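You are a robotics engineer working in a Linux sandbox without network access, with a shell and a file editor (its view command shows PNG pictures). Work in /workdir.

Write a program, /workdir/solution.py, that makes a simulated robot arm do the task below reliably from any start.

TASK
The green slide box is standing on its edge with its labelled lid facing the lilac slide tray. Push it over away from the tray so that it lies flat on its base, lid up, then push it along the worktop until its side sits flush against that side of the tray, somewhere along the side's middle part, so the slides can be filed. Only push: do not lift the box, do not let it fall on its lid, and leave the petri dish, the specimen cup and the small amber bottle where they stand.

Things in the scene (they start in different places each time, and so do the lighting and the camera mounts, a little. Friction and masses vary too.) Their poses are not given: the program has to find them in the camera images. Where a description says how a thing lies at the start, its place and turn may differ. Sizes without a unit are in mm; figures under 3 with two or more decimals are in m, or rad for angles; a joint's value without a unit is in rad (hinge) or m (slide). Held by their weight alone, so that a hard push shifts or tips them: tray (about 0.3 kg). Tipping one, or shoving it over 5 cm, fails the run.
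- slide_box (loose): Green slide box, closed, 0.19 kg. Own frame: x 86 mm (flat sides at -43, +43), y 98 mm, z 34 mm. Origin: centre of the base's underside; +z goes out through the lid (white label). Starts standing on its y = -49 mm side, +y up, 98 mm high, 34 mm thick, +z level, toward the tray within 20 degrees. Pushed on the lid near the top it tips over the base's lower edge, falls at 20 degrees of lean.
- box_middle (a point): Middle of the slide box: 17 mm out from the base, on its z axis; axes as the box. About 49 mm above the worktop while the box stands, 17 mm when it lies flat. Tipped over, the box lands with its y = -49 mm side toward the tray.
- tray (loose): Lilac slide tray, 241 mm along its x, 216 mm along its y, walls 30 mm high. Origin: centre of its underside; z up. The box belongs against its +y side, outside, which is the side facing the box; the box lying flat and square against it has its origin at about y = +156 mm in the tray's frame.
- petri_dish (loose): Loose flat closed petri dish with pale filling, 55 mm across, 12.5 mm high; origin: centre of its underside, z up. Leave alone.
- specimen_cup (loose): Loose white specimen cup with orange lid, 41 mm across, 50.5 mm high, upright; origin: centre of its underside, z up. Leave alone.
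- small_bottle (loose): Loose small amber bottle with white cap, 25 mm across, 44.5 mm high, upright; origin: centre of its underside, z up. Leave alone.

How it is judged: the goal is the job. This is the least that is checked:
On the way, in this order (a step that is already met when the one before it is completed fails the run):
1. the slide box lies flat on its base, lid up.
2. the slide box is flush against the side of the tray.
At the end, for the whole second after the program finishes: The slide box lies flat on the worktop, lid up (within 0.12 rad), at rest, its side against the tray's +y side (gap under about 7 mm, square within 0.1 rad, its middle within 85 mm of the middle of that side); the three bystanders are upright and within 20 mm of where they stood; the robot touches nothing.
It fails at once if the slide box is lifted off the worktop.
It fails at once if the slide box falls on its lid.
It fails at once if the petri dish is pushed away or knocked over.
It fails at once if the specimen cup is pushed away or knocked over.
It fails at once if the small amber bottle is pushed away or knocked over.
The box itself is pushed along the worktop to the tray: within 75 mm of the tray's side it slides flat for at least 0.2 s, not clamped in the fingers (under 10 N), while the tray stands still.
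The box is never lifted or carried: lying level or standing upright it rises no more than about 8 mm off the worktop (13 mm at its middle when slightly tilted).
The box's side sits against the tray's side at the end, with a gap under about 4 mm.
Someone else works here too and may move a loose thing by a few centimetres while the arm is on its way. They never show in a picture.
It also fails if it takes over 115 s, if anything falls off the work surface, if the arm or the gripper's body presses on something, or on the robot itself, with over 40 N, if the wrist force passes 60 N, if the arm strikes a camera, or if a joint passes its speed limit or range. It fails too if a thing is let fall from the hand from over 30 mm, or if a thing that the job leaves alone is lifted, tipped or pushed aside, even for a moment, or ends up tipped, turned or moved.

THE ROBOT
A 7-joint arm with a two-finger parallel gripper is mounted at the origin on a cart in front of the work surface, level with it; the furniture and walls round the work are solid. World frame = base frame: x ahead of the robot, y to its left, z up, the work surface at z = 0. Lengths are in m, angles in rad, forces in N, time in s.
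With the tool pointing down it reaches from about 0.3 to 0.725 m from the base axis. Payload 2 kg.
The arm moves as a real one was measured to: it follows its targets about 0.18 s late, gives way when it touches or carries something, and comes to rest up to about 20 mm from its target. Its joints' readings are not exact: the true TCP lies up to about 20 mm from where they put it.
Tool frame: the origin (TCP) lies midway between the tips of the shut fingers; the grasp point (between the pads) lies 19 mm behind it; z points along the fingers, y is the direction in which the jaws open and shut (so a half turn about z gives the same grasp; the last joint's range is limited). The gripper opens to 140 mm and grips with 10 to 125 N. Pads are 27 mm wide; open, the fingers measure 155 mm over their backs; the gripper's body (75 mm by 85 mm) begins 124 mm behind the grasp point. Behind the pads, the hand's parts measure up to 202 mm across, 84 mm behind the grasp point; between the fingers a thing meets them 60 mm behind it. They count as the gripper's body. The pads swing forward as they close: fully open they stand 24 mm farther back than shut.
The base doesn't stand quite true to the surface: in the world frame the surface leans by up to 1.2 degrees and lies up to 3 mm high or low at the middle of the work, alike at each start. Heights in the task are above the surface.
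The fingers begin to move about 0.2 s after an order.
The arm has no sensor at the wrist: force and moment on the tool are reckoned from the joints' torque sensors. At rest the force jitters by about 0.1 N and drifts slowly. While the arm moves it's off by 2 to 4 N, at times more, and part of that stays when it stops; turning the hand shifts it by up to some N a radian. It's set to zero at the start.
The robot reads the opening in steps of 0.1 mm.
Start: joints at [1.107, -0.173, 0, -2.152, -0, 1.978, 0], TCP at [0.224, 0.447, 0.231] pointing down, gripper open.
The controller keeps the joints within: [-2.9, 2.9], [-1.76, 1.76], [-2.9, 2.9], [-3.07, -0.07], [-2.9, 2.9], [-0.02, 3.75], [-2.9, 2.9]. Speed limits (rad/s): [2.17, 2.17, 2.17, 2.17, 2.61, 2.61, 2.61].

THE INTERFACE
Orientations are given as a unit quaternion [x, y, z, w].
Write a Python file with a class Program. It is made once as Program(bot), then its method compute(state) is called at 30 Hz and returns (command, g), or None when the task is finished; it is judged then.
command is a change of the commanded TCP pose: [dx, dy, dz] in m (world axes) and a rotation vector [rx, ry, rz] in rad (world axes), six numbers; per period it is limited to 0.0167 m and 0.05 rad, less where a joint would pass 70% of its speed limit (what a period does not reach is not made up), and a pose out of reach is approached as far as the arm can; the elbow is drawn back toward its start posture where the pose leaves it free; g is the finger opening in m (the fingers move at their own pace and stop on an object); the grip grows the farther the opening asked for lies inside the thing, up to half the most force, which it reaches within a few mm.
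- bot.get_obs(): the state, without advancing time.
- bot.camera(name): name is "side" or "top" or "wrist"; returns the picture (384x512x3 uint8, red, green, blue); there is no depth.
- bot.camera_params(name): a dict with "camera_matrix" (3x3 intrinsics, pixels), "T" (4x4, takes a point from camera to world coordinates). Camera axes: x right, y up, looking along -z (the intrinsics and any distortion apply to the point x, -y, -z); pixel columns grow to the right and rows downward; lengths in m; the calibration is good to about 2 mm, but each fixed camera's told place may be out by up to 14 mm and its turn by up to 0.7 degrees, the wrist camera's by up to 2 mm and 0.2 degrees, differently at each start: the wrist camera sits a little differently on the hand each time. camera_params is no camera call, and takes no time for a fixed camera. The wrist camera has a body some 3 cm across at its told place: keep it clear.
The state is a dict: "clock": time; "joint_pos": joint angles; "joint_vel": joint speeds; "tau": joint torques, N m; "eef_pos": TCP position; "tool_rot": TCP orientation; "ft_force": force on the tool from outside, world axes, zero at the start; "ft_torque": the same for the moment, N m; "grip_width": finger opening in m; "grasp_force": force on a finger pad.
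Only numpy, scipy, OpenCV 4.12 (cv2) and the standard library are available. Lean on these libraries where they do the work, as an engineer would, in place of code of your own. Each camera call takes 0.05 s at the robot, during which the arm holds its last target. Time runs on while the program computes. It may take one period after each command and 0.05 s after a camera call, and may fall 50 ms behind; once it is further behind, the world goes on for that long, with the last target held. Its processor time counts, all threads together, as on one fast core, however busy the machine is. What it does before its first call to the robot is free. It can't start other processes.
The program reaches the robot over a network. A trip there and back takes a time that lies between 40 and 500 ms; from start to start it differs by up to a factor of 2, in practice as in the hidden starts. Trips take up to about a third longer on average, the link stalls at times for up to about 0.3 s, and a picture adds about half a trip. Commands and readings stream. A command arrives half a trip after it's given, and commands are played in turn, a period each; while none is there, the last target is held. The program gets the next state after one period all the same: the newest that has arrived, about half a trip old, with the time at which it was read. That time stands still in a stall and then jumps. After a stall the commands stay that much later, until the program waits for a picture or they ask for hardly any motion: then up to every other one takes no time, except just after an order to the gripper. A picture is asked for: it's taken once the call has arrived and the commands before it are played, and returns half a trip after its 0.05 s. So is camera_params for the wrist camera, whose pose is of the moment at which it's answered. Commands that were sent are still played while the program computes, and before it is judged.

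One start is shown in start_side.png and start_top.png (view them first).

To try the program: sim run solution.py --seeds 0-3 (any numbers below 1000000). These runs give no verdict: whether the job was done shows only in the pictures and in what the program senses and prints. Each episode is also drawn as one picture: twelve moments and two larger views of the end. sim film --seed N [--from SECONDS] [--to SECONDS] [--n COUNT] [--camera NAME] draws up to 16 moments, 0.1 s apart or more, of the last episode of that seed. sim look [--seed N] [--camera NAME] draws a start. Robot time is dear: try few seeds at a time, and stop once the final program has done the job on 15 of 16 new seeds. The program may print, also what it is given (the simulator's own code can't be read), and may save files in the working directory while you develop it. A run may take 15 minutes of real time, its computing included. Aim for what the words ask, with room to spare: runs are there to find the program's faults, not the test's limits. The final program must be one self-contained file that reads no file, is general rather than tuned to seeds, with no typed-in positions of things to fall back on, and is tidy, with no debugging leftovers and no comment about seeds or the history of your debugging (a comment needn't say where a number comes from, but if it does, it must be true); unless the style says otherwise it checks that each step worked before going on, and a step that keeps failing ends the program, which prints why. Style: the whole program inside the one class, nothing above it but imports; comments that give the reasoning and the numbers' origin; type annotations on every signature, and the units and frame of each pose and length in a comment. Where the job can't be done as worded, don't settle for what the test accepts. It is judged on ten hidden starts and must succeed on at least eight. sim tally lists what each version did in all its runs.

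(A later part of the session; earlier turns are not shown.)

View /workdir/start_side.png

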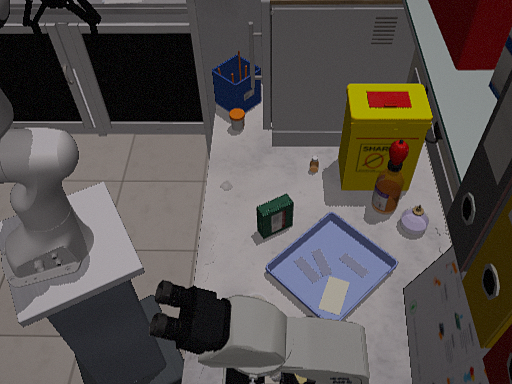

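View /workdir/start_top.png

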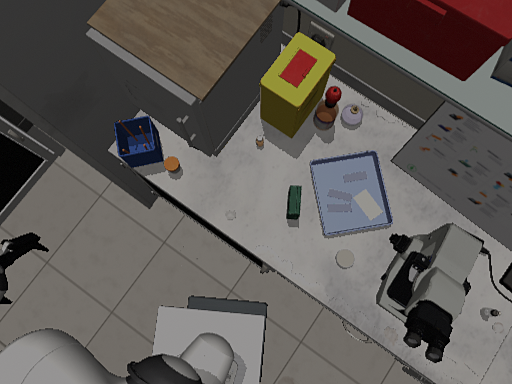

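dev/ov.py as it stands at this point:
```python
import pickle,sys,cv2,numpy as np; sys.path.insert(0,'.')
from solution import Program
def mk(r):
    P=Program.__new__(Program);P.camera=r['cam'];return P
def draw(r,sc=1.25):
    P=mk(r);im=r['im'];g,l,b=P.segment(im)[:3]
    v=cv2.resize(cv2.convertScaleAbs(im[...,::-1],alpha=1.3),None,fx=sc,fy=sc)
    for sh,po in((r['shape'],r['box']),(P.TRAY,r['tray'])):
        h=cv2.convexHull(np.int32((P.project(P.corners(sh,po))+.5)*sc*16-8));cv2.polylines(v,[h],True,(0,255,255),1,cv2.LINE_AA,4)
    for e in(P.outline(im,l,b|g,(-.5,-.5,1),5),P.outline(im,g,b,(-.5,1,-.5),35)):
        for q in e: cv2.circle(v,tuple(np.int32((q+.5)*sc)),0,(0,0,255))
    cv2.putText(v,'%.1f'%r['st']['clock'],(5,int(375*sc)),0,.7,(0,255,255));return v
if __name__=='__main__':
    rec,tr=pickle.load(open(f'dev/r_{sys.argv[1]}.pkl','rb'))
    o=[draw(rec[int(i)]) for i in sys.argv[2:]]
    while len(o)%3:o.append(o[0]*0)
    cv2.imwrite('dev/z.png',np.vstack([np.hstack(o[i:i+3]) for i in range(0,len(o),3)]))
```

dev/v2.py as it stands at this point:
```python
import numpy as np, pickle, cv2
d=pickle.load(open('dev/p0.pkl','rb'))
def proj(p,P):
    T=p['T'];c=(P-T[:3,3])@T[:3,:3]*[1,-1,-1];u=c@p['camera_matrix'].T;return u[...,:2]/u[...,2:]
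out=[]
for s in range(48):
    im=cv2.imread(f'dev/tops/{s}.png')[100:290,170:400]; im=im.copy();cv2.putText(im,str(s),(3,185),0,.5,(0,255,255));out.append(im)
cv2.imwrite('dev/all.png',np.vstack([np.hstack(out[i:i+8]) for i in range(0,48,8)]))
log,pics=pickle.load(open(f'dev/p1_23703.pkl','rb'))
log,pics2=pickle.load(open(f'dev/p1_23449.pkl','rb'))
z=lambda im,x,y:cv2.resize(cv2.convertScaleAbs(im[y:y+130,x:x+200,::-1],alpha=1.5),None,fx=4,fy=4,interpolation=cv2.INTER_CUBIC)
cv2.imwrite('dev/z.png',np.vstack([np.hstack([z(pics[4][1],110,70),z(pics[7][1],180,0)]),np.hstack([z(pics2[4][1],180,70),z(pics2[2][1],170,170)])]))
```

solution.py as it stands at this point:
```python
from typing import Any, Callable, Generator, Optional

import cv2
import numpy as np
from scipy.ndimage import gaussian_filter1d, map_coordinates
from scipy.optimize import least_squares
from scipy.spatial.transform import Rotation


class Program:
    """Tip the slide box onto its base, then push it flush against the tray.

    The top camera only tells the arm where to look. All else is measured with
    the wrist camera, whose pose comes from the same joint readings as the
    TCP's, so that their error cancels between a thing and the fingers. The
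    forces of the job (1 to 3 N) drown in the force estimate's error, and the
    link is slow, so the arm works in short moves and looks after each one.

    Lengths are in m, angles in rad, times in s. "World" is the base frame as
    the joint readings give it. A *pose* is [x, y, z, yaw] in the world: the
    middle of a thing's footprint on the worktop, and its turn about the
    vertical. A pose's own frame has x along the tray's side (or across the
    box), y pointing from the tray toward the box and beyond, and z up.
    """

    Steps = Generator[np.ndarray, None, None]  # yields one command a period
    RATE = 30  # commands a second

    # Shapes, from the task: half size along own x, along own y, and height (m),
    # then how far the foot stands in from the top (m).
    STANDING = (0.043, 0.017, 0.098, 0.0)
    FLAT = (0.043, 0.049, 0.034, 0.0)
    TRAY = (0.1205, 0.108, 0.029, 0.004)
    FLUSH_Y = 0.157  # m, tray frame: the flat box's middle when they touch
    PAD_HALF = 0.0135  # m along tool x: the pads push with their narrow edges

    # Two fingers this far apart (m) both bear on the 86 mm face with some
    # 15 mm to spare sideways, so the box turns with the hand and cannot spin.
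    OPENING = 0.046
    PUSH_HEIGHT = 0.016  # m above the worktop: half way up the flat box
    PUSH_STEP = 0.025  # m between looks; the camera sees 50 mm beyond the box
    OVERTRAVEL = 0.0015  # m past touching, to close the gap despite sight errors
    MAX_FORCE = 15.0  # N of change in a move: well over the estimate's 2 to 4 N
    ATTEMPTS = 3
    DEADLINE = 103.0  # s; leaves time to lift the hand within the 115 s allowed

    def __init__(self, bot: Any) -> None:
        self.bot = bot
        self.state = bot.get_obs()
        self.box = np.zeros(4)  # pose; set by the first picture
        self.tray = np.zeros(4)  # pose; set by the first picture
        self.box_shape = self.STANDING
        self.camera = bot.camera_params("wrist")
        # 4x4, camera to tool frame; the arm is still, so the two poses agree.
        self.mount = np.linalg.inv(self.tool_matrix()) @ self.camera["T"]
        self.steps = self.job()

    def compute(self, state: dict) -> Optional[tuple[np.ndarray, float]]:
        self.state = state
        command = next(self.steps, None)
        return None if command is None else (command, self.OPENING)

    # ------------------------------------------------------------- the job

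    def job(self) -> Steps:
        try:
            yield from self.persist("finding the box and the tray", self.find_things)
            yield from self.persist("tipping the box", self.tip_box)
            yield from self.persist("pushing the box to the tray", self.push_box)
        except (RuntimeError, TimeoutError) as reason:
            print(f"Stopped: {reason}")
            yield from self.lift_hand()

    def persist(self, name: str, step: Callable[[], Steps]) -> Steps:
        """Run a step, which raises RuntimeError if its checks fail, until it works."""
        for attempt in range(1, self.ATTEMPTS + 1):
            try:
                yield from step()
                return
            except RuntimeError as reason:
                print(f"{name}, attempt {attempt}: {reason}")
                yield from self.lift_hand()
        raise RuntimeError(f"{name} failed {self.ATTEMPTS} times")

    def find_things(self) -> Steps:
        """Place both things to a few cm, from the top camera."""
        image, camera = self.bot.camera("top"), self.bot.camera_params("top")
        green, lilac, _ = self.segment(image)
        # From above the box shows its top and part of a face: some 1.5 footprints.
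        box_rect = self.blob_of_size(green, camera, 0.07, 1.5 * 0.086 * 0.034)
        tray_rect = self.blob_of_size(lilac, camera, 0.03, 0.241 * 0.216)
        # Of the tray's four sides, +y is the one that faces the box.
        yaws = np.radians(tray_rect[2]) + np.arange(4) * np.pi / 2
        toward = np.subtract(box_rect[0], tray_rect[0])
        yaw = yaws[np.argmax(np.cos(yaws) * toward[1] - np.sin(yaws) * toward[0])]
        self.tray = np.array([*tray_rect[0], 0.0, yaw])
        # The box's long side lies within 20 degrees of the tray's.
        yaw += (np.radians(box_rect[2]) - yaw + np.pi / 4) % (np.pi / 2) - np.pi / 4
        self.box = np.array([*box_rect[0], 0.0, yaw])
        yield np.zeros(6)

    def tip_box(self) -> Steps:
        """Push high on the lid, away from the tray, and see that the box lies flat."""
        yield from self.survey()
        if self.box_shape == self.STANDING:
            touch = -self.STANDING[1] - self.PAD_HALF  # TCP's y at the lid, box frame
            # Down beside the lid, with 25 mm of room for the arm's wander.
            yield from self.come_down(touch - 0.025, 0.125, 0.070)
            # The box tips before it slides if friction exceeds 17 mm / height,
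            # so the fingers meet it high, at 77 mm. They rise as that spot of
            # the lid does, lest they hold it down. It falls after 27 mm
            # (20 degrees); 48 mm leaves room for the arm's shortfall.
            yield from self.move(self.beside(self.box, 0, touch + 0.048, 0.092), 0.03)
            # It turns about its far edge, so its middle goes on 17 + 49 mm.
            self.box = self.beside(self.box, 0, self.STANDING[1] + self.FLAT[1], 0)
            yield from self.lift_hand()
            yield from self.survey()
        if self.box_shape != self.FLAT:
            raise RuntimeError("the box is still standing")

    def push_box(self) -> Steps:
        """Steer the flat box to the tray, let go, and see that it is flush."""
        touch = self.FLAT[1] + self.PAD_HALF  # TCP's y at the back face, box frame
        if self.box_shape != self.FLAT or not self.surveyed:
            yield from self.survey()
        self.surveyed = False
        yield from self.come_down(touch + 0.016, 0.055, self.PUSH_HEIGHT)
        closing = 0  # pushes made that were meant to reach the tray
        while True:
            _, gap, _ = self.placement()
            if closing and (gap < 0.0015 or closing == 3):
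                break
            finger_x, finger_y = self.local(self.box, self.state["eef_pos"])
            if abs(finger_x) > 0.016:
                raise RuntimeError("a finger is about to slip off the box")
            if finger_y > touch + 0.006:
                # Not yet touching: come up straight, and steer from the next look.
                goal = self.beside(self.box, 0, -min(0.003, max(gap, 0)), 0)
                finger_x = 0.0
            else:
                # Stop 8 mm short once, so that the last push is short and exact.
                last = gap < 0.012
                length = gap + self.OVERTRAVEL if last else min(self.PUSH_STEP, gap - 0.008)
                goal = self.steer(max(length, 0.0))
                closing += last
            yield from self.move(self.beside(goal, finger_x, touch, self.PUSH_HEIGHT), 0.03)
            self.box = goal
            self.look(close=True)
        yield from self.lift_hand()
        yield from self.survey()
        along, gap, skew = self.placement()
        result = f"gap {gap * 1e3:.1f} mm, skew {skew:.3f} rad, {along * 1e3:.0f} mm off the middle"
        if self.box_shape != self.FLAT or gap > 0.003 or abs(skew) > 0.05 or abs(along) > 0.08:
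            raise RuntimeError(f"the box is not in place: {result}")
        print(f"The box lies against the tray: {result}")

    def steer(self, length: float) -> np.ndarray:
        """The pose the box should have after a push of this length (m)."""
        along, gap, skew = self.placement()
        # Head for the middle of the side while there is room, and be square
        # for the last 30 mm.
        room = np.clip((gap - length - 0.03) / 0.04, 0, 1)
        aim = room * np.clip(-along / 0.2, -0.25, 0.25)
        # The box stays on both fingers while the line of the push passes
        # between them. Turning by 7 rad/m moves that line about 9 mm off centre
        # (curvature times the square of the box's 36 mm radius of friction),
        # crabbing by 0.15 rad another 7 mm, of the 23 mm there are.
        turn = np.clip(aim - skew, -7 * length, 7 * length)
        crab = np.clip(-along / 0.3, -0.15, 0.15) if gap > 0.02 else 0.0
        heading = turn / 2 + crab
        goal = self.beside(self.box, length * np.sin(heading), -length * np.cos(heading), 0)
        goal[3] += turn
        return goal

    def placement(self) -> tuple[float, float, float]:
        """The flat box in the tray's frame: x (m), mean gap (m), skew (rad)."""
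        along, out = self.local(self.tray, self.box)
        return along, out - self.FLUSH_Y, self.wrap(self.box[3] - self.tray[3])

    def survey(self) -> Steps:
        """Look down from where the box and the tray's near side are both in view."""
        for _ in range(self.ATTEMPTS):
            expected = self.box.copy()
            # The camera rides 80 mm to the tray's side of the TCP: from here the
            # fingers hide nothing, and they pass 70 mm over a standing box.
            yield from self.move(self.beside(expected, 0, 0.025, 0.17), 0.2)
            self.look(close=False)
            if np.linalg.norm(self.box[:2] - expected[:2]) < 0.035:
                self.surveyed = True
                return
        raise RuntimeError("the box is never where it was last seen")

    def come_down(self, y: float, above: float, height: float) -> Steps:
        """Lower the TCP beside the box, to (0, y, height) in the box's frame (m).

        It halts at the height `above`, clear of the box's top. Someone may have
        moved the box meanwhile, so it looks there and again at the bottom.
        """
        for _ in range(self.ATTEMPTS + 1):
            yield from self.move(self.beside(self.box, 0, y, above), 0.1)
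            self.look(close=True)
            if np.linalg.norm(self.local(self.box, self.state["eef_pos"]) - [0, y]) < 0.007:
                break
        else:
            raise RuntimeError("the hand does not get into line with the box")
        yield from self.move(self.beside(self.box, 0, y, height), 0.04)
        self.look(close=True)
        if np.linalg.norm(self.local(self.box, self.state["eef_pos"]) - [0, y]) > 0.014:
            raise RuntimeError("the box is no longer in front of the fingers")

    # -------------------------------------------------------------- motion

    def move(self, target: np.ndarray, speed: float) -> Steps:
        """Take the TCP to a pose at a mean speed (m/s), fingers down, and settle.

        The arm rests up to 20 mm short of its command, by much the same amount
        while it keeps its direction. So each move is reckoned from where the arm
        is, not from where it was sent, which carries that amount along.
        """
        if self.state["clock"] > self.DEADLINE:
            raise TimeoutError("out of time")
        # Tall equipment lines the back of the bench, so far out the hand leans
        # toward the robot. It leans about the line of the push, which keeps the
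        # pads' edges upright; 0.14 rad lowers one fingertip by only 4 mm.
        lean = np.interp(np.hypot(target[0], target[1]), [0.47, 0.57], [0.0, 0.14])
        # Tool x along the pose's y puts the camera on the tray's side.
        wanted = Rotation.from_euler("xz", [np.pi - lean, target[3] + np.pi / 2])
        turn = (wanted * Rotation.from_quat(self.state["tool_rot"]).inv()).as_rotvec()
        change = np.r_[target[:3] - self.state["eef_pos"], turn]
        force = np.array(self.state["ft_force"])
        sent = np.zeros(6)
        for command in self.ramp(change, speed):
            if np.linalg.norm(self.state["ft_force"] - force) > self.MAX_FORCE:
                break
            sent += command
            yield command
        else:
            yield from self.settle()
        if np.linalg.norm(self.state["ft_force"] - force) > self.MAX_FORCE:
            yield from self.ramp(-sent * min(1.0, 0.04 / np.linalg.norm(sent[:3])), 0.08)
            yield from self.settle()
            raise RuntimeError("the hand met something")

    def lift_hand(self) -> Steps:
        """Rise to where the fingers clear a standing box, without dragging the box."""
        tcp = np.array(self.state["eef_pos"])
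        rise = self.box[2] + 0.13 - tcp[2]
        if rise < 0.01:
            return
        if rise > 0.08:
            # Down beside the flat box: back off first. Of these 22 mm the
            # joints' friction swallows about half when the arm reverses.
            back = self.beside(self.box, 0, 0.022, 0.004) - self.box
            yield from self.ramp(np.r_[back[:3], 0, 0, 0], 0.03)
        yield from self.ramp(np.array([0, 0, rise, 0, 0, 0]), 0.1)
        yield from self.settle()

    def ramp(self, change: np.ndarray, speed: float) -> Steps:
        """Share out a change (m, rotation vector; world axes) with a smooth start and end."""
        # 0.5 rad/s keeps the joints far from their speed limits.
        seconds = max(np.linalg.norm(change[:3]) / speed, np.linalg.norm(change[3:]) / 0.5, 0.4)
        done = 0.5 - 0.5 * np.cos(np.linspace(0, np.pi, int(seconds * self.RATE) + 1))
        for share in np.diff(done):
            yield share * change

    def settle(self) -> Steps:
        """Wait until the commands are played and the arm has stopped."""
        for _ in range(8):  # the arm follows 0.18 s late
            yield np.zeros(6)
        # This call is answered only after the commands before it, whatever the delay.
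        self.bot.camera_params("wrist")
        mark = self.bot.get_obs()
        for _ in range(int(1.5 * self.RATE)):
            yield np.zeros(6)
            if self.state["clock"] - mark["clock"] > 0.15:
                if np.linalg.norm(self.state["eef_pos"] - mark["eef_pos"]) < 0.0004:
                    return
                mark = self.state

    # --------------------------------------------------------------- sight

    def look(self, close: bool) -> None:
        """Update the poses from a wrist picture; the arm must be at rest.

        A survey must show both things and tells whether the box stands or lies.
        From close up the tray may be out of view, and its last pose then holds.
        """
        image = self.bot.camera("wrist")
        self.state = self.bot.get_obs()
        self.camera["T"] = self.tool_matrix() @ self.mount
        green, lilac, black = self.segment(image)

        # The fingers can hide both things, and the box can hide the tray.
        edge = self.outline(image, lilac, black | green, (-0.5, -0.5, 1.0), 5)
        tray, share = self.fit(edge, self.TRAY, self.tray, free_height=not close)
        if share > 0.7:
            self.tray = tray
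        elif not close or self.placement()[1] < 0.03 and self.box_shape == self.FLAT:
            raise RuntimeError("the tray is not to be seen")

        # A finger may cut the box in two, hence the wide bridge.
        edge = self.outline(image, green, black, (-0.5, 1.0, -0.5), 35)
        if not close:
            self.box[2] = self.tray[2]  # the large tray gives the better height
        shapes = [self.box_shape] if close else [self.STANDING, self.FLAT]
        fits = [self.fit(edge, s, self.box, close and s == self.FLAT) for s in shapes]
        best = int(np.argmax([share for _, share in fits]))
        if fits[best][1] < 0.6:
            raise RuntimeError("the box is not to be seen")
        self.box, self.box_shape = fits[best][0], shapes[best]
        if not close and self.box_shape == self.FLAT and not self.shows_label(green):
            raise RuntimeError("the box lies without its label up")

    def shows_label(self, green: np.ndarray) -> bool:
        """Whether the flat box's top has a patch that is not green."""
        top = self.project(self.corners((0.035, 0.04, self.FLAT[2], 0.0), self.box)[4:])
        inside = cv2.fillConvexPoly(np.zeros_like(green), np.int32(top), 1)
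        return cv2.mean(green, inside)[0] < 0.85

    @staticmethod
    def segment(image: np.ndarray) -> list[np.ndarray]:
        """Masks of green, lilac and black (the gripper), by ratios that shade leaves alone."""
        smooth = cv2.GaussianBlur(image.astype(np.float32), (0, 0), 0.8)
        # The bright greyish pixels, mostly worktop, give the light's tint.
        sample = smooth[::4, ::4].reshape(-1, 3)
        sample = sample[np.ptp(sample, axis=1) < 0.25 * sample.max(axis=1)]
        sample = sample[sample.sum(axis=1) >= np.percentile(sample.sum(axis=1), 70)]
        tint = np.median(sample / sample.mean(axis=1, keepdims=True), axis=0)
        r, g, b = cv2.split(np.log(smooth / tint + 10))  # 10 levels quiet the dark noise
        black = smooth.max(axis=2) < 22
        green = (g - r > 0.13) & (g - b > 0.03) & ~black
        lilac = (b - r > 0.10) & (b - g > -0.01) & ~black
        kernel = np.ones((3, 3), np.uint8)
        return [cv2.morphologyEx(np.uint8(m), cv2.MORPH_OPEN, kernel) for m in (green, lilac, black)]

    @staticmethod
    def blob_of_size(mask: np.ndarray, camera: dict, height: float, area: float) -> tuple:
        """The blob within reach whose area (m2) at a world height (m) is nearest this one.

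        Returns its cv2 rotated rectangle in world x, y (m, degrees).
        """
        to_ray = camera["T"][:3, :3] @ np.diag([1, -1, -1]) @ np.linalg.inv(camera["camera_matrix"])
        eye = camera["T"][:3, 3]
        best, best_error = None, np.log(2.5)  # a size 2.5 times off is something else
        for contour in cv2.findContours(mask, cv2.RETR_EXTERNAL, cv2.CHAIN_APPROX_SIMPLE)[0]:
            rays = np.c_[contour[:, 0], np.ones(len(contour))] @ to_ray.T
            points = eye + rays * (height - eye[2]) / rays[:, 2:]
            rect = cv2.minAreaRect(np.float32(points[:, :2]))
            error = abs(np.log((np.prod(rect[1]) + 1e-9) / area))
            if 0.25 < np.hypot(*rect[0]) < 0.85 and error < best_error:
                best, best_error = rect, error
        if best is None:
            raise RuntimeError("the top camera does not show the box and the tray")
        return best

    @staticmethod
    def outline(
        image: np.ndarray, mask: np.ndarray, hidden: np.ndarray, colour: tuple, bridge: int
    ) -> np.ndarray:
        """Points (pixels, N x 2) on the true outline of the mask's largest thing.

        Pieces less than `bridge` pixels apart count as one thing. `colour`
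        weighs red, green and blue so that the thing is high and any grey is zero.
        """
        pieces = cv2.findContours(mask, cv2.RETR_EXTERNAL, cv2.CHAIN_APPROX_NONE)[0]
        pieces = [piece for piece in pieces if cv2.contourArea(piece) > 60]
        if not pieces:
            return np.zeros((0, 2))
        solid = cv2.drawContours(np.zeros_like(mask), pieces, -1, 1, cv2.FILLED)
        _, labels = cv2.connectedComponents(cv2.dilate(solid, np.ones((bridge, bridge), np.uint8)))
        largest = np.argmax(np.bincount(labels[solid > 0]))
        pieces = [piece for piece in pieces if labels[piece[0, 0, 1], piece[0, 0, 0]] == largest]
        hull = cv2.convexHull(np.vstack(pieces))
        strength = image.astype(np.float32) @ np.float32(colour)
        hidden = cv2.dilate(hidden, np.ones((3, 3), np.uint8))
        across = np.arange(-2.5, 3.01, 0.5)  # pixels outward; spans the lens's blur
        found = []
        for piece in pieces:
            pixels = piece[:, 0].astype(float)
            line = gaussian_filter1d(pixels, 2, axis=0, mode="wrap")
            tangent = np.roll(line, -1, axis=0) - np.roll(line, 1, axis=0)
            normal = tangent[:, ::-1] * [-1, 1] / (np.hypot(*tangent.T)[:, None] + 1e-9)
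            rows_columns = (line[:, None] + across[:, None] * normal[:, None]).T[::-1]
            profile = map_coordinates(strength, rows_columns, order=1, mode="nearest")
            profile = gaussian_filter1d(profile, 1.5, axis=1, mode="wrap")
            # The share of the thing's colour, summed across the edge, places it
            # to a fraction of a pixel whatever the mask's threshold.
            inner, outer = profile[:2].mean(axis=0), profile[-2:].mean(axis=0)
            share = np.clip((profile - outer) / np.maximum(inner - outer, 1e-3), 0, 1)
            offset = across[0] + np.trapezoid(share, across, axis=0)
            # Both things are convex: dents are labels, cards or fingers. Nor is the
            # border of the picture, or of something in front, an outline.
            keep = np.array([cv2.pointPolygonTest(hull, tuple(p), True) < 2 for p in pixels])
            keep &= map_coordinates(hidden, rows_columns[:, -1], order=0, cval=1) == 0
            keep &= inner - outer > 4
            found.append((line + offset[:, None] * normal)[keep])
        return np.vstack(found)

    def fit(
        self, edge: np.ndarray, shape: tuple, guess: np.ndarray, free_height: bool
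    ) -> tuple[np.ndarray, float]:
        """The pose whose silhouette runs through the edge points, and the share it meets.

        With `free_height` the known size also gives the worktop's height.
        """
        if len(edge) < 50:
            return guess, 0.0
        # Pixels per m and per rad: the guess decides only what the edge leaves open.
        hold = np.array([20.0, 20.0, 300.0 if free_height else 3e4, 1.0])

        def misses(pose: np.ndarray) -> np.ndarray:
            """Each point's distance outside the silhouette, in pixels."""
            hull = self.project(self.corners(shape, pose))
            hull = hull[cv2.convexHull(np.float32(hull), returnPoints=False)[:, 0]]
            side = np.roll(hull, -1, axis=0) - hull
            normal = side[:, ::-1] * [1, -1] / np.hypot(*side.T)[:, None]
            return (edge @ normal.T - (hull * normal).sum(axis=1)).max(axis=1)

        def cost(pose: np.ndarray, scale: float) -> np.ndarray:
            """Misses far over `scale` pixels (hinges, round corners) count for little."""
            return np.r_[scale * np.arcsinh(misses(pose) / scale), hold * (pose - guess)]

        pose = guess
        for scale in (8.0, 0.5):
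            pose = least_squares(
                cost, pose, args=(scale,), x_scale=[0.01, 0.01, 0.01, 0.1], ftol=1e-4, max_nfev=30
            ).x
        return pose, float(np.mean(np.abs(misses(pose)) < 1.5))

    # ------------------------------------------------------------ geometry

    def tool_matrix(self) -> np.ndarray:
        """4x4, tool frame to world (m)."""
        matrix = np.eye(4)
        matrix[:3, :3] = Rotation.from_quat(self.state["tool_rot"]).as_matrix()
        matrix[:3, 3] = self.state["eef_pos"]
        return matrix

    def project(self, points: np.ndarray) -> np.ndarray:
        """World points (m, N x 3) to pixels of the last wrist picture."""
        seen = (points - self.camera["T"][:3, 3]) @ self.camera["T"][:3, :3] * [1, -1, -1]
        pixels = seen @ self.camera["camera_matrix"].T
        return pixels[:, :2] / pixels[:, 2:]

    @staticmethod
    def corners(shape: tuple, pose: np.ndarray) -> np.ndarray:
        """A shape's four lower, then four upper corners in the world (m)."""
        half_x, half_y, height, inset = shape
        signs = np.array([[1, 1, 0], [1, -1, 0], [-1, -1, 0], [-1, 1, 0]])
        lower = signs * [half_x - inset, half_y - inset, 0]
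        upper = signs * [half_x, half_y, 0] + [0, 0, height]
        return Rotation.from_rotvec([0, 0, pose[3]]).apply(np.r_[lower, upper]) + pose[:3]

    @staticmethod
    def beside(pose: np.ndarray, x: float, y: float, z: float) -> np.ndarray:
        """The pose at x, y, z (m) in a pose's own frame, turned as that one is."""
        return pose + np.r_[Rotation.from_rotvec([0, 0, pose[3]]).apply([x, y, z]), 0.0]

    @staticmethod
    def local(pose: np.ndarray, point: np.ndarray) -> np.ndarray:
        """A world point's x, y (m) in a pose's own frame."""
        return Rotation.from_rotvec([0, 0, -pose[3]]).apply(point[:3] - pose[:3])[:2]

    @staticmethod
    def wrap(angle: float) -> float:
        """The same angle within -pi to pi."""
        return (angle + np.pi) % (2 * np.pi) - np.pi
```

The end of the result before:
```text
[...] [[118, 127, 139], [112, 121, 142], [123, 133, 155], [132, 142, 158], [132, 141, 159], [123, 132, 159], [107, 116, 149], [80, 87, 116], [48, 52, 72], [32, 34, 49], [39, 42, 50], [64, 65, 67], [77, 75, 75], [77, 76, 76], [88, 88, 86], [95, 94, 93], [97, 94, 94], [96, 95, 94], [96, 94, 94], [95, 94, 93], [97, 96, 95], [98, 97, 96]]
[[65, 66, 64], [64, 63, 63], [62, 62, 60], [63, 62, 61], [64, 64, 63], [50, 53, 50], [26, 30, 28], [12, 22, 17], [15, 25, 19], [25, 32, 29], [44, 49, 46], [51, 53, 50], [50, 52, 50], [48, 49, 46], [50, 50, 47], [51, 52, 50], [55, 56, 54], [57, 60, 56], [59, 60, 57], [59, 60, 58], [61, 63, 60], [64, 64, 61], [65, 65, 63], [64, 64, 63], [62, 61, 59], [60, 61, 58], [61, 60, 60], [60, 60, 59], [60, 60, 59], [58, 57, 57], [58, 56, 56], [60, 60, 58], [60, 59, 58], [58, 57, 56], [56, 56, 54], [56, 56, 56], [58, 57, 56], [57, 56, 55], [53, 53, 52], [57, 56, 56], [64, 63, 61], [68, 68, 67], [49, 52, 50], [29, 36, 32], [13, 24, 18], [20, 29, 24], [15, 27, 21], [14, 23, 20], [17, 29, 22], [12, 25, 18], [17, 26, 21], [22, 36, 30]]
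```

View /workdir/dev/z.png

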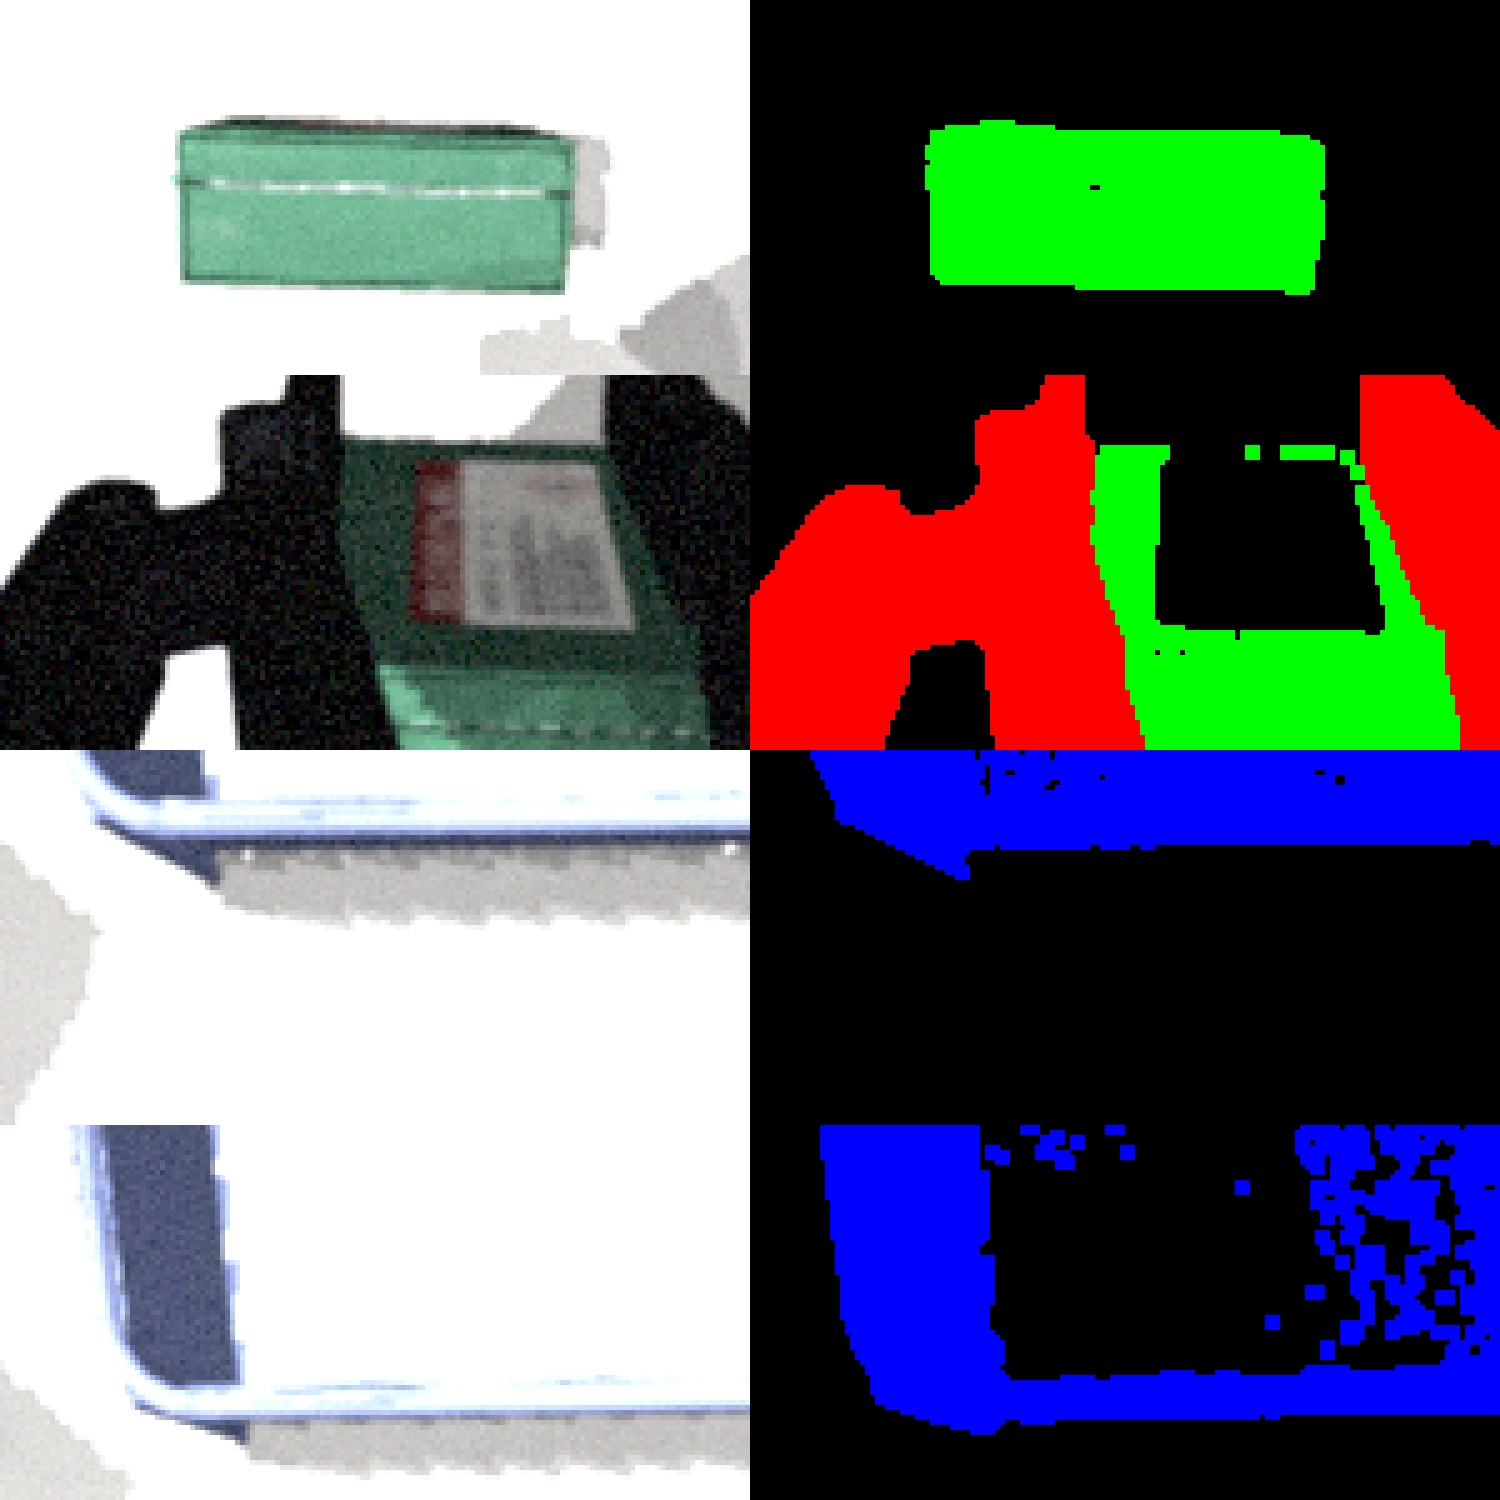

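```bash
cd /workdir; cat > dev/edit1.py <<'E'
s=open('solution.py').read()
def between(a,b,new):
    global s
    i=s.index(a);j=s.index(b,i);s=s[:i]+new+s[j:]
def rep(a,b):
    global s
    assert s.count(a)==1,a
    s=s.replace(a,b)
rep("from typing import Any, Callable, Generator, Optional","from collections import Counter\nfrom typing import Any, Generator, Optional")
rep("""    TRAY = (0.1205, 0.108, 0.029, 0.004)
""","""    TRAY = (0.1205, 0.108, 0.029, 0.007)  # rim height and flare as seen in pictures
""")
rep("    ATTEMPTS = 3\n","    ATTEMPTS = 4  # of any one step\n")
between("    def job(self)","    def find_things",'''    def job(self) -> Steps:
        """Survey, do the step that the scene calls for, and check it by the next survey."""
        tries: Counter = Counter()
        trouble = ""  # why the last step did not work
        while True:
            step = "finding the things"
            try:
                yield from self.lift_hand()
                if not self.located:
                    self.find_things()
                yield from self.survey()
                along, gap, skew = self.placement()
                place = f"gap {gap * 1e3:.1f} mm, skew {skew:.3f} rad, {along * 1e3:.0f} mm off the middle"
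                if self.box_shape == self.STANDING:
                    step, action, trouble = "tipping", self.tip_box, "the box still stands"
                elif gap > 0.0025 or abs(skew) > 0.04:
                    step, action, trouble = "pushing", self.push_box, f"not flush: {place}"
                elif abs(along) > 0.085:
                    print(f"Stopped: the box met the tray outside its middle part: {place}")
                    return
                else:
                    print(f"Done: the box lies lid up against the tray: {place}")
                    return
                if tries[step] < self.ATTEMPTS:
                    yield from action()
                    tries[step] += 1
                    continue
            except RuntimeError as error:
                trouble = str(error)
                tries[step] += 1
                print(f"{step}, attempt {tries[step]}: {trouble}")
                if tries[step] < self.ATTEMPTS:
                    continue
            except TimeoutError:
                trouble = "out of time"
            print(f"Stopped at {step}: {trouble}")
            yield from self.lift_hand()
            return

''')
rep("    def find_things(self) -> Steps:","    def find_things(self) -> None:")
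rep("""        self.box = np.array([*box_rect[0], 0.0, yaw])
        yield np.zeros(6)
""","""        self.box = np.array([*box_rect[0], 0.0, yaw])
        self.located = True
""")
rep("        self.box_shape = self.STANDING\n        self.camera","        self.located = False\n        self.box_shape = self.STANDING\n        self.camera")
between("    def tip_box","    def steer",'''    def tip_box(self) -> Steps:
        """Push high on the lid, away from the tray, until the box falls on its base."""
        touch = -self.STANDING[1] - self.PAD_HALF  # TCP's y at the lid, box frame
        # Down beside the lid, with 25 mm of room for the arm's wander.
        yield from self.come_down(touch - 0.025, 0.125, 0.070)
        # The box tips before it slides if friction exceeds 17 mm / height, so
        # the fingers meet it high, at 77 mm. They rise as that spot of the lid
        # does, lest they hold it down. It falls after 27 mm (20 degrees);
        # 48 mm leaves room for the arm's shortfall.
        yield from self.move(self.beside(self.box, 0, touch + 0.048, 0.092), 0.03)
        # It turns about its far edge, so its middle goes on by 17 + 49 mm.
        self.box = self.beside(self.box, 0, self.STANDING[1] + self.FLAT[1], 0)

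    def push_box(self) -> Steps:
        """Push the flat box from behind, steering it, until it is flush with the tray."""
        touch = self.FLAT[1] + self.PAD_HALF  # TCP's y at the back face, box frame
        yield from self.come_down(touch + 0.016, 0.055, self.PUSH_HEIGHT)
        closing = 0  # pushes made that were meant to reach the tray
        while True:
            _, gap, _ = self.placement()
            if closing == 3 or (closing and gap < 0.0005):
                return
            # Carrying the fingers' place as seen, not as drawn, through the push
            # cancels the error of the camera's mount.
            finger_x, finger_y = self.local(self.box, self.state["eef_pos"])
            if abs(finger_x) > 0.016:
                raise RuntimeError("a finger is about to slip off the box")
            if finger_y > touch + 0.006:
                # Not yet touching: come up straight, and steer from the next look.
                goal = self.beside(self.box, 0, -np.clip(gap, 0, 0.003), 0)
                finger_x, finger_y = 0.0, touch
            elif gap > 0.009:
                # Stop 6 mm short, so that the last push is small and exact.
                goal = self.steer(min(self.PUSH_STEP, gap - 0.006))
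            else:
                goal = self.steer(max(gap, 0.0) + self.OVERTRAVEL)
                closing += 1
            yield from self.move(self.beside(goal, finger_x, finger_y, self.PUSH_HEIGHT), 0.03)
            self.box = goal
            self.look(close=True)

''')
rep("""                self.surveyed = True
""","")
between("        It halts at the height `above`","    # -------------------------------------------------------------- motion",'''        It halts at the height `above`, clear of the box's top, to get into line.
        Someone may have moved the box meanwhile, so it checks there and below.
        """
        surveyed = self.box.copy()
        for _ in range(self.ATTEMPTS):
            yield from self.move(self.beside(self.box, 0, y, above), 0.1)
            self.confirm_box(surveyed)
            if np.linalg.norm(self.local(self.box, self.state["eef_pos"]) - [0, y]) < 0.007:
                break
        else:
            raise RuntimeError("the hand does not get into line with the box")
        yield from self.move(self.beside(self.box, 0, y, height), 0.04)
        self.confirm_box(surveyed)

    def confirm_box(self, surveyed: np.ndarray) -> None:
        """Look from close up, and insist that the box still has its surveyed pose."""
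        self.look(close=True)
        # Views from different heights differ by up to about 7 mm and 0.05 rad.
        if np.linalg.norm(self.box[:2] - surveyed[:2]) > 0.014 or abs(self.box[3] - surveyed[3]) > 0.12:
            raise RuntimeError("the box has been moved")

''')
between("        # The fingers can hide both things","    def shows_label",'''        # The fingers can hide both things, and the box can hide the tray.
        pieces = self.pieces_near(lilac, self.tray, 0.25, 5)
        edge = self.outline(image, pieces, black | green, (-0.5, -0.5, 1.0))
        tray, share = self.fit(edge, self.TRAY, self.tray, free_height=not close)
        # A sliver at the picture's border says too little about the tray's turn.
        if share > 0.6 and len(edge) > 120:
            self.tray = tray
        elif not close or (self.box_shape == self.FLAT and self.placement()[1] < 0.025):
            raise RuntimeError("the tray is not to be seen")

        # A finger may cut the box in two, hence the wide bridge.
        pieces = self.pieces_near(green, self.box, 0.15, 35)
        edge = self.outline(image, pieces, black, (-0.5, 1.0, -0.5))
        if not close:
            self.box[2] = self.tray[2]  # the large tray gives the better height
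        shapes = [self.box_shape] if close else [self.STANDING, self.FLAT]
        fits = [self.fit(edge, s, self.box, close and s == self.FLAT) for s in shapes]
        best = int(np.argmax([share for _, share in fits]))
        if fits[best][1] < 0.6:
            raise RuntimeError("the box is not to be seen")
        self.box, self.box_shape = fits[best][0], shapes[best]
        if not close and self.box_shape == self.FLAT and not self.shows_label(green):
            raise RuntimeError("the box lies without its label up")

''')
between("        r, g, b = cv2.split(np.log","        kernel = np.ones",'''        r, g, b = cv2.split(smooth / tint)
        # The box has over 1.3 times as much green as red, the tray (unless glare
        # bleaches it) over 1.2 times as much blue; the added levels top the noise.
        green = (g > 1.12 * r + 5) & (g > 1.03 * b + 1)
        lilac = (b > 1.08 * r + 4) & (b > 0.99 * g)
        black = (smooth.max(axis=2) < 22) & ~green
''')
rep("(0, 0), 0.8)","(0, 0), 1.0)")
between("    @staticmethod\n    def blob_of_size","        best, best_error = None",'''    def blob_of_size(self, mask: np.ndarray, camera: dict, height: float, area: float) -> tuple:
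        """The blob within reach whose area (m2) at a world height (m) is nearest this one.

        Returns its cv2 rotated rectangle in world x, y (m, degrees).
        """
''')
between("            rays = np.c_[contour","            error = abs(",'''            rect = cv2.minAreaRect(np.float32(self.on_level(camera, contour[:, 0], height)))
''')
between("    @staticmethod\n    def outline(","        strength = image",'''    def pieces_near(self, mask: np.ndarray, pose: np.ndarray, radius: float, bridge: int) -> list:
        """Contours of the mask's largest thing that comes within a radius (m) of a pose.

        Pieces less than `bridge` pixels apart count as one thing.
        """
        pieces = []
        for piece in cv2.findContours(mask, cv2.RETR_EXTERNAL, cv2.CHAIN_APPROX_NONE)[0]:
            if cv2.contourArea(piece) > 60:  # smaller ones are noise
                points = self.on_level(self.camera, piece[:, 0], pose[2] + 0.03)
                if np.linalg.norm(points - pose[:2], axis=1).min() < radius:
                    pieces.append(piece)
        if not pieces:
            return []
        solid = cv2.drawContours(np.zeros_like(mask), pieces, -1, 1, cv2.FILLED)
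        _, labels = cv2.connectedComponents(cv2.dilate(solid, np.ones((bridge, bridge), np.uint8)))
        largest = np.argmax(np.bincount(labels[solid > 0]))
        return [piece for piece in pieces if labels[piece[0, 0, 1], piece[0, 0, 0]] == largest]

    def outline(self, image: np.ndarray, pieces: list, hidden: np.ndarray, colour: tuple) -> np.ndarray:
        """Points (pixels, N x 2) on the true outline of the thing made of these pieces.

        `hidden` masks what may stand in front of it. `colour` weighs red, green
        and blue so that the thing is high and any grey is zero.
        """
        if not pieces:
            return np.zeros((0, 2))
        whole = np.vstack(pieces)[:, 0]
''')
between("            # Both things are convex","            keep &= map_coordinates",'''            # Both things are convex but for hinges and corner lugs, so their outline
            # lies near the hull and faces out of it; labels and cards do not.
            beyond = self.outside(whole, line)
            keep = (beyond > -8) & (self.outside(whole, line + normal) - beyond > 0.9)
            # Nor is the border of the picture, or of something in front, an outline.
''')
rep("""            pixels = piece[:, 0].astype(float)
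            line = gaussian_filter1d(pixels, 2""","""            line = gaussian_filter1d(piece[:, 0].astype(float), 2""")
between("        def misses(pose","        def cost(",'''        def misses(pose: np.ndarray) -> np.ndarray:
            return self.outside(self.project(self.corners(shape, pose)), edge)

''')
rep("if len(edge) < 50:","if len(edge) < 30:")
rep("np.abs(misses(pose)) < 1.5","np.abs(misses(pose)) < 2")
rep('''    @staticmethod
    def corners(''','''    @staticmethod
    def on_level(camera: dict, pixels: np.ndarray, height: float) -> np.ndarray:
        """World x, y (m, N x 2) where the rays of these pixels reach a world height (m)."""
        rays = np.c_[pixels, np.ones(len(pixels))] @ np.linalg.inv(camera["camera_matrix"]).T
        rays = (rays * [1, -1, -1]) @ camera["T"][:3, :3].T
        eye = camera["T"][:3, 3]
        return eye[:2] + rays[:, :2] * (height - eye[2]) / rays[:, 2:]

    @staticmethod
    def outside(cloud: np.ndarray, points: np.ndarray) -> np.ndarray:
        """How far each point lies outside a cloud's convex hull (pixels, negative inside)."""
        hull = cloud[cv2.convexHull(np.float32(cloud), returnPoints=False)[:, 0]]
        side = np.roll(hull, -1, axis=0) - hull
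        normal = side[:, ::-1] * [1, -1] / np.hypot(*side.T)[:, None]
        return (points @ normal.T - (hull * normal).sum(axis=1)).max(axis=1)

    @staticmethod
    def corners(''')
open('solution.py','w').write(s)
E
python3 dev/edit1.py
python3 - <<'E'
s=open('/workdir/dev/ov.py').read()
s=s.replace("P.outline(im,l,b|g,(-.5,-.5,1),5),P.outline(im,g,b,(-.5,1,-.5),35)","P.outline(im,P.pieces_near(l,r['tray'],.25,5),b|g,(-.5,-.5,1)),P.outline(im,P.pieces_near(g,r['box'],.15,35),b,(-.5,1,-.5))")
open('/workdir/dev/ov.py','w').write(s)
E
cat > dev/replay.py <<'E'
import sys; sys.path.insert(0,'dev')
from ov import *
np.set_printoptions(precision=1,suppress=True,linewidth=170)
class P(Program):
    def __init__(s): pass
    def fit(s,*a,**k):
        r=super().fit(*a,**k); s.shares.append('%d:%.2f'%(len(a[0]),r[1])); return r
def replay(r,gain=1,db=0,dt=0):
    p=P();p.shares=[];p.camera=dict(r['cam']);p.state=r['st'];p.mount=np.linalg.inv(p.tool_matrix())@r['cam']['T']
    p.box,p.tray,p.box_shape=r['pre'][0]+db,r['pre'][1]+dt,r['pre'][2]
    im=r['im'] if gain==1 else np.clip(r['im']*gain+np.random.randn(*r['im'].shape)*4,0,255).astype('u1')
    class B: camera=staticmethod(lambda n:im);get_obs=staticmethod(lambda:r['st'])
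    p.bot=B;p.err=''
    try:p.look(r['close'])
    except RuntimeError as e:p.err=str(e)
    return p
if __name__=='__main__':
  rec,tr=pickle.load(open(f'dev/r_{sys.argv[1]}.pkl','rb'))
  for r in rec:
    s=replay(r,float(sys.argv[2]))
    print('%.1f'%s.state['clock'],'F' if s.box_shape==s.FLAT else 'U','box',s.box*1e3,'tray',s.tray*1e3,'pl',np.array(s.placement())*1e3,*s.shares,s.err)
E
python3 dev/replay.py 226034 1; python3 dev/replay.py 226034 0.6
cat > dev/tops.py <<'E'
import sys; sys.path.insert(0,'dev')
from ov import *
cam=pickle.load(open('dev/p0.pkl','rb'))['top'][1]
for s in range(48):
    im=cv2.imread(f'dev/tops/{s}.png')[...,::-1].copy()
    class B: camera=staticmethod(lambda n:im);camera_params=staticmethod(lambda n:cam)
    p=Program.__new__(Program);p.bot=B
    try:p.find_things();print(s,p.box[[0,1,3]].round(2),p.tray[[0,1,3]].round(2),end=' | ' if s%2==0 else '\n')
    except RuntimeError as e:print(s,e)
E
python3 dev/tops.py
```

```text
5.5 U box [ 490.  -131.1    5.2 -116.3] tray [ 541.6 -330.9    5.2  162.5] pl [ -18.6   48.4 -278.8] 318:0.98 208:0.67 208:0.38 
8.6 U box [ 490.9 -133.     5.2 -104.4] tray [ 540.7 -332.     5.2  169. ] pl [ -15.6   47.6 -273.4] 496:0.98 72:0.88 
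11.5 U box [ 490.7 -131.6    5.2  -85.1] tray [ 541.1 -330.4    5.2  172. ] pl [ -15.7   47.5 -257.2] 560:0.97 62:0.97 
18.6 F box [497.  -58.    2.8 -68.9] tray [ 542.9 -333.4    2.8  158.7] pl [  -1.7  122.1 -227.6] 248:1.00 256:0.20 256:1.00 
20.6 F box [497.3 -57.3   3.9 -67.9] tray [ 542.8 -332.2    3.9  160.5] pl [  -1.   121.6 -228.3] 258:1.00 246:0.21 246:1.00 
23.4 F box [496.8 -53.5   3.  -61.9] tray [ 543.2 -334.9    4.3  160.7] pl [  -0.7  128.3 -222.7] 0:0.00 395:0.95 
25.4 F box [496.8 -53.5   3.  -62.1] tray [ 543.2 -334.9    4.3  160.7] pl [  -0.7  128.3 -222.9] 0:0.00 408:0.94 
28.1 F box [496.5 -52.5   3.4 -60.1] tray [ 543.2 -334.9    4.3  160.7] pl [  -0.9  129.3 -220.8] 0:0.00 490:0.93 
30.1 F box [496.  -53.6   3.1 -69.1] tray [ 543.2 -334.9    4.3  160.7] pl [  -1.6  128.3 -229.8] 0:0.00 455:0.94 
32.6 F box [501.3 -81.5   3.1 108.5] tray [ 543.2 -334.9    4.3  160.7] pl [ -0.8  99.9 -52.3] 0:0.00 460:0.95 
35.0 F box [ 503.7 -107.8    2.9  163.3] tray [ 543.2 -334.9    4.3  160.7] pl [-2.7 73.5  2.6] 0:0.00 457:0.91 
37.4 F box [ 502.7 -131.5    2.8  168.3] tray [ 541.6 -328.8    4.3  163.2] pl [-6.3 44.   5.1] 355:0.89 453:0.94 
39.7 F box [ 505.7 -156.2    2.8  160.8] tray [ 542.3 -326.8    4.3  166.5] pl [-7.8 17.3 -5.7] 422:0.93 446:0.94 
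41.6 F box [ 506.4 -168.     2.9  164.6] tray [ 542.2 -327.     4.4  168.3] pl [-8.7  5.8 -3.7] 452:0.94 448:0.95 
43.6 F box [ 507.7 -176.6    2.8  167.9] tray [ 542.1 -327.3    4.4  168.8] pl [-8.6 -2.7 -0.9] 353:0.93 450:0.95 
48.6 F box [ 507.4 -181.     4.5  161.7] tray [ 540.9 -332.2    4.5  166.1] pl [-8.  -2.4 -4.3] 355:0.98 257:0.18 257:1.00 
53.3 F box [ 508.  -176.4    2.9  168. ] tray [ 542.3 -327.     4.5  166. ] pl [-9.  -2.8  2. ] 287:0.86 490:0.93 
5.5 U box [ 490.1 -131.1    5.1 -114.9] tray [ 541.5 -330.8    5.1  161.9] pl [ -18.6   48.3 -276.8] 320:0.99 206:0.63 206:0.38 
8.6 U box [ 492.1 -133.4    5.2 -117.8] tray [ 540.8 -332.     5.2  168.8] pl [ -14.7   47.  -286.6] 495:0.98 68:0.91 
11.5 U box [ 464.1 -130.1    5.2  -62.7] tray [ 541.3 -330.4    5.2  172.4] pl [ -41.7   53.6 -235.1] 559:0.98 53:1.00 
18.6 F box [497.1 -58.1   2.8 -71.5] tray [ 542.7 -333.3    2.8  159.1] pl [  -1.4  122.  -230.6] 249:1.00 253:0.21 253:0.99 
20.6 F box [497.4 -57.3   3.7 -73.5] tray [ 542.8 -332.1    3.7  160.5] pl [  -0.9  121.6 -234. ] 257:0.99 243:0.23 243:0.98 
23.4 F box [496.8 -53.5   2.7 -62.4] tray [ 543.2 -334.9    4.3  160.7] pl [  -0.7  128.3 -223.1] 0:0.00 393:0.93 
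25.4 F box [496.8 -53.5   2.7 -61.5] tray [ 543.2 -334.9    4.3  160.7] pl [  -0.8  128.3 -222.3] 0:0.00 404:0.97 
28.1 F box [496.5 -52.4   3.4 -59.7] tray [ 543.2 -334.9    4.3  160.7] pl [  -0.8  129.3 -220.4] 0:0.00 487:0.94 
30.1 F box [496.  -53.6   2.9 -69.3] tray [ 543.2 -334.9    4.3  160.7] pl [  -1.6  128.3 -230. ] 0:0.00 427:0.94 
32.6 F box [501.4 -81.5   3.3 107.6] tray [ 543.2 -334.9    4.3  160.7] pl [ -0.7  99.9 -53.2] 0:0.00 444:0.93 
35.0 F box [ 503.7 -107.8    2.7  163.9] tray [ 543.2 -334.9    4.3  160.7] pl [-2.6 73.6  3.2] 0:0.00 444:0.95 
37.4 F box [ 502.7 -131.5    2.6  168.5] tray [ 541.1 -329.1    4.3  164.1] pl [-5.5 44.2  4.4] 456:0.70 440:0.95 
39.7 F box [ 505.7 -156.2    2.6  159.3] tray [ 542.2 -326.8    4.3  166.7] pl [-7.6 17.3 -7.4] 430:0.91 441:0.96 
41.6 F box [ 506.3 -168.     2.8  162.9] tray [ 542.2 -326.9    4.3  168.6] pl [-8.7  5.7 -5.7] 455:0.93 433:0.93 
43.6 F box [ 507.7 -176.6    2.5  167.3] tray [ 542.  -327.3    4.4  168.2] pl [-8.6 -2.7 -0.9] 353:0.93 429:0.91 
48.6 F box [ 507.5 -181.     4.4  162.9] tray [ 541.  -332.2    4.4  165.9] pl [-8.1 -2.3 -3. ] 355:0.98 250:0.18 250:0.99 
53.3 F box [ 508.  -176.4    2.8  170.2] tray [ 542.7 -326.7    4.5  168.6] pl [-8.9 -3.   1.7] 139:0.81 489:0.94 
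0 [ 0.45 -0.17  0.47] [ 0.51 -0.37  0.34] | 1 [ 0.53 -0.11  0.27] [ 0.62 -0.28  0.34]
2 [ 0.49 -0.18  0.06] [ 0.58 -0.37  0.34] | 3 [ 0.42 -0.14 -0.01] [ 0.51 -0.33  0.21]
4 [ 0.48 -0.19 -0.14] [ 0.51 -0.39  0.09] | 5 [ 0.5  -0.23 -0.03] [ 0.6  -0.41  0.36]
6 [ 0.47 -0.11 -0.01] [ 0.48 -0.31  0.1 ] | 7 [ 0.54 -0.03  0.32] [ 0.59 -0.24  0.08]
8 [ 0.49 -0.19  0.26] [ 0.55 -0.37  0.36] | 9 [ 0.54 -0.15  0.48] [ 0.57 -0.36  0.19]
10 [ 0.5  -0.12  0.35] [ 0.57 -0.31  0.22] | 11 [ 0.47 -0.13  6.02] [ 0.51 -0.36  6.27]
12 [ 0.56 -0.15 -0.23] [ 0.59 -0.34  0.03] | 13 [ 0.46 -0.14 -0.25] [ 0.53 -0.35  0.1 ]
14 [ 0.5  -0.17  0.43] [ 0.56 -0.37  0.3 ] | 15 [ 0.49 -0.05  0.42] [ 0.54 -0.25  0.21]
16 [ 0.51 -0.19  0.33] [ 0.53 -0.36  0.09] | 17 [ 0.56 -0.24  0.21] [ 0.61 -0.42  0.18]
18 [ 0.58 -0.16  6.27] [ 0.56 -0.36  6.25] | 19 [ 0.53 -0.08 -0.  ] [ 0.55 -0.29  0.02]
20 [ 0.42 -0.16  0.53] [ 0.47 -0.33  0.19] | 21 [ 0.49 -0.09 -0.26] [ 0.5  -0.3   0.02]
22 [ 0.46 -0.13  0.44] [ 0.52 -0.34  0.19] | 23 [ 0.53 -0.08 -0.09] [ 0.56 -0.29  0.1 ]
24 [ 0.51 -0.12 -0.13] [ 0.56 -0.32  0.16] | 25 [ 0.46 -0.11  0.06] [ 0.56 -0.28  0.28]
26 [ 0.55 -0.17 -0.08] [ 0.58 -0.37  0.19] | 27 [ 0.58 -0.18 -0.13] [ 0.59 -0.39  0.08]
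28 [ 0.49 -0.15  0.39] [ 0.54 -0.34  0.08] | 29 [ 0.47 -0.18 -0.02] [ 0.52 -0.36  0.06]
30 [ 0.51 -0.18 -0.09] [ 0.54 -0.39  0.18] | 31 [ 0.57 -0.24 -0.03] [ 0.62 -0.4   0.26]
32 [ 0.5  -0.09  0.28] [ 0.54 -0.3   0.17] | 33 [ 0.52 -0.18  6.26] [ 0.52 -0.37  6.27]
34 [ 0.52 -0.17  0.52] [ 0.58 -0.37  0.24] | 35 [ 0.43 -0.15  0.63] [ 0.52 -0.31  0.35]
36 [ 0.5  -0.2   0.35] [ 0.51 -0.4   0.09] | 37 [ 0.46 -0.19 -0.02] [ 0.54 -0.37  0.25]
38 [ 0.54 -0.2   0.12] [ 0.54 -0.38  0.12] | 39 [ 0.53 -0.13 -0.08] [ 0.57 -0.34  0.11]
40 [ 0.59 -0.16  6.04] [ 0.56 -0.38  6.16] | 41 [ 0.46 -0.08  0.31] [ 0.5  -0.27  0.28]
42 [ 0.43 -0.14  0.36] [ 0.49 -0.35  0.17] | 43 [ 0.52 -0.25  0.14] [ 0.59 -0.43  0.33]
44 [ 0.45 -0.18  0.18] [ 0.55 -0.37  0.3 ] | 45 [ 0.47 -0.16  0.36] [ 0.54 -0.36  0.3 ]
46 [ 0.59 -0.26  0.4 ] [ 0.61 -0.43  0.26] | 47 [ 0.51 -0.13  6.5 ] [ 0.49 -0.33  6.26]
```

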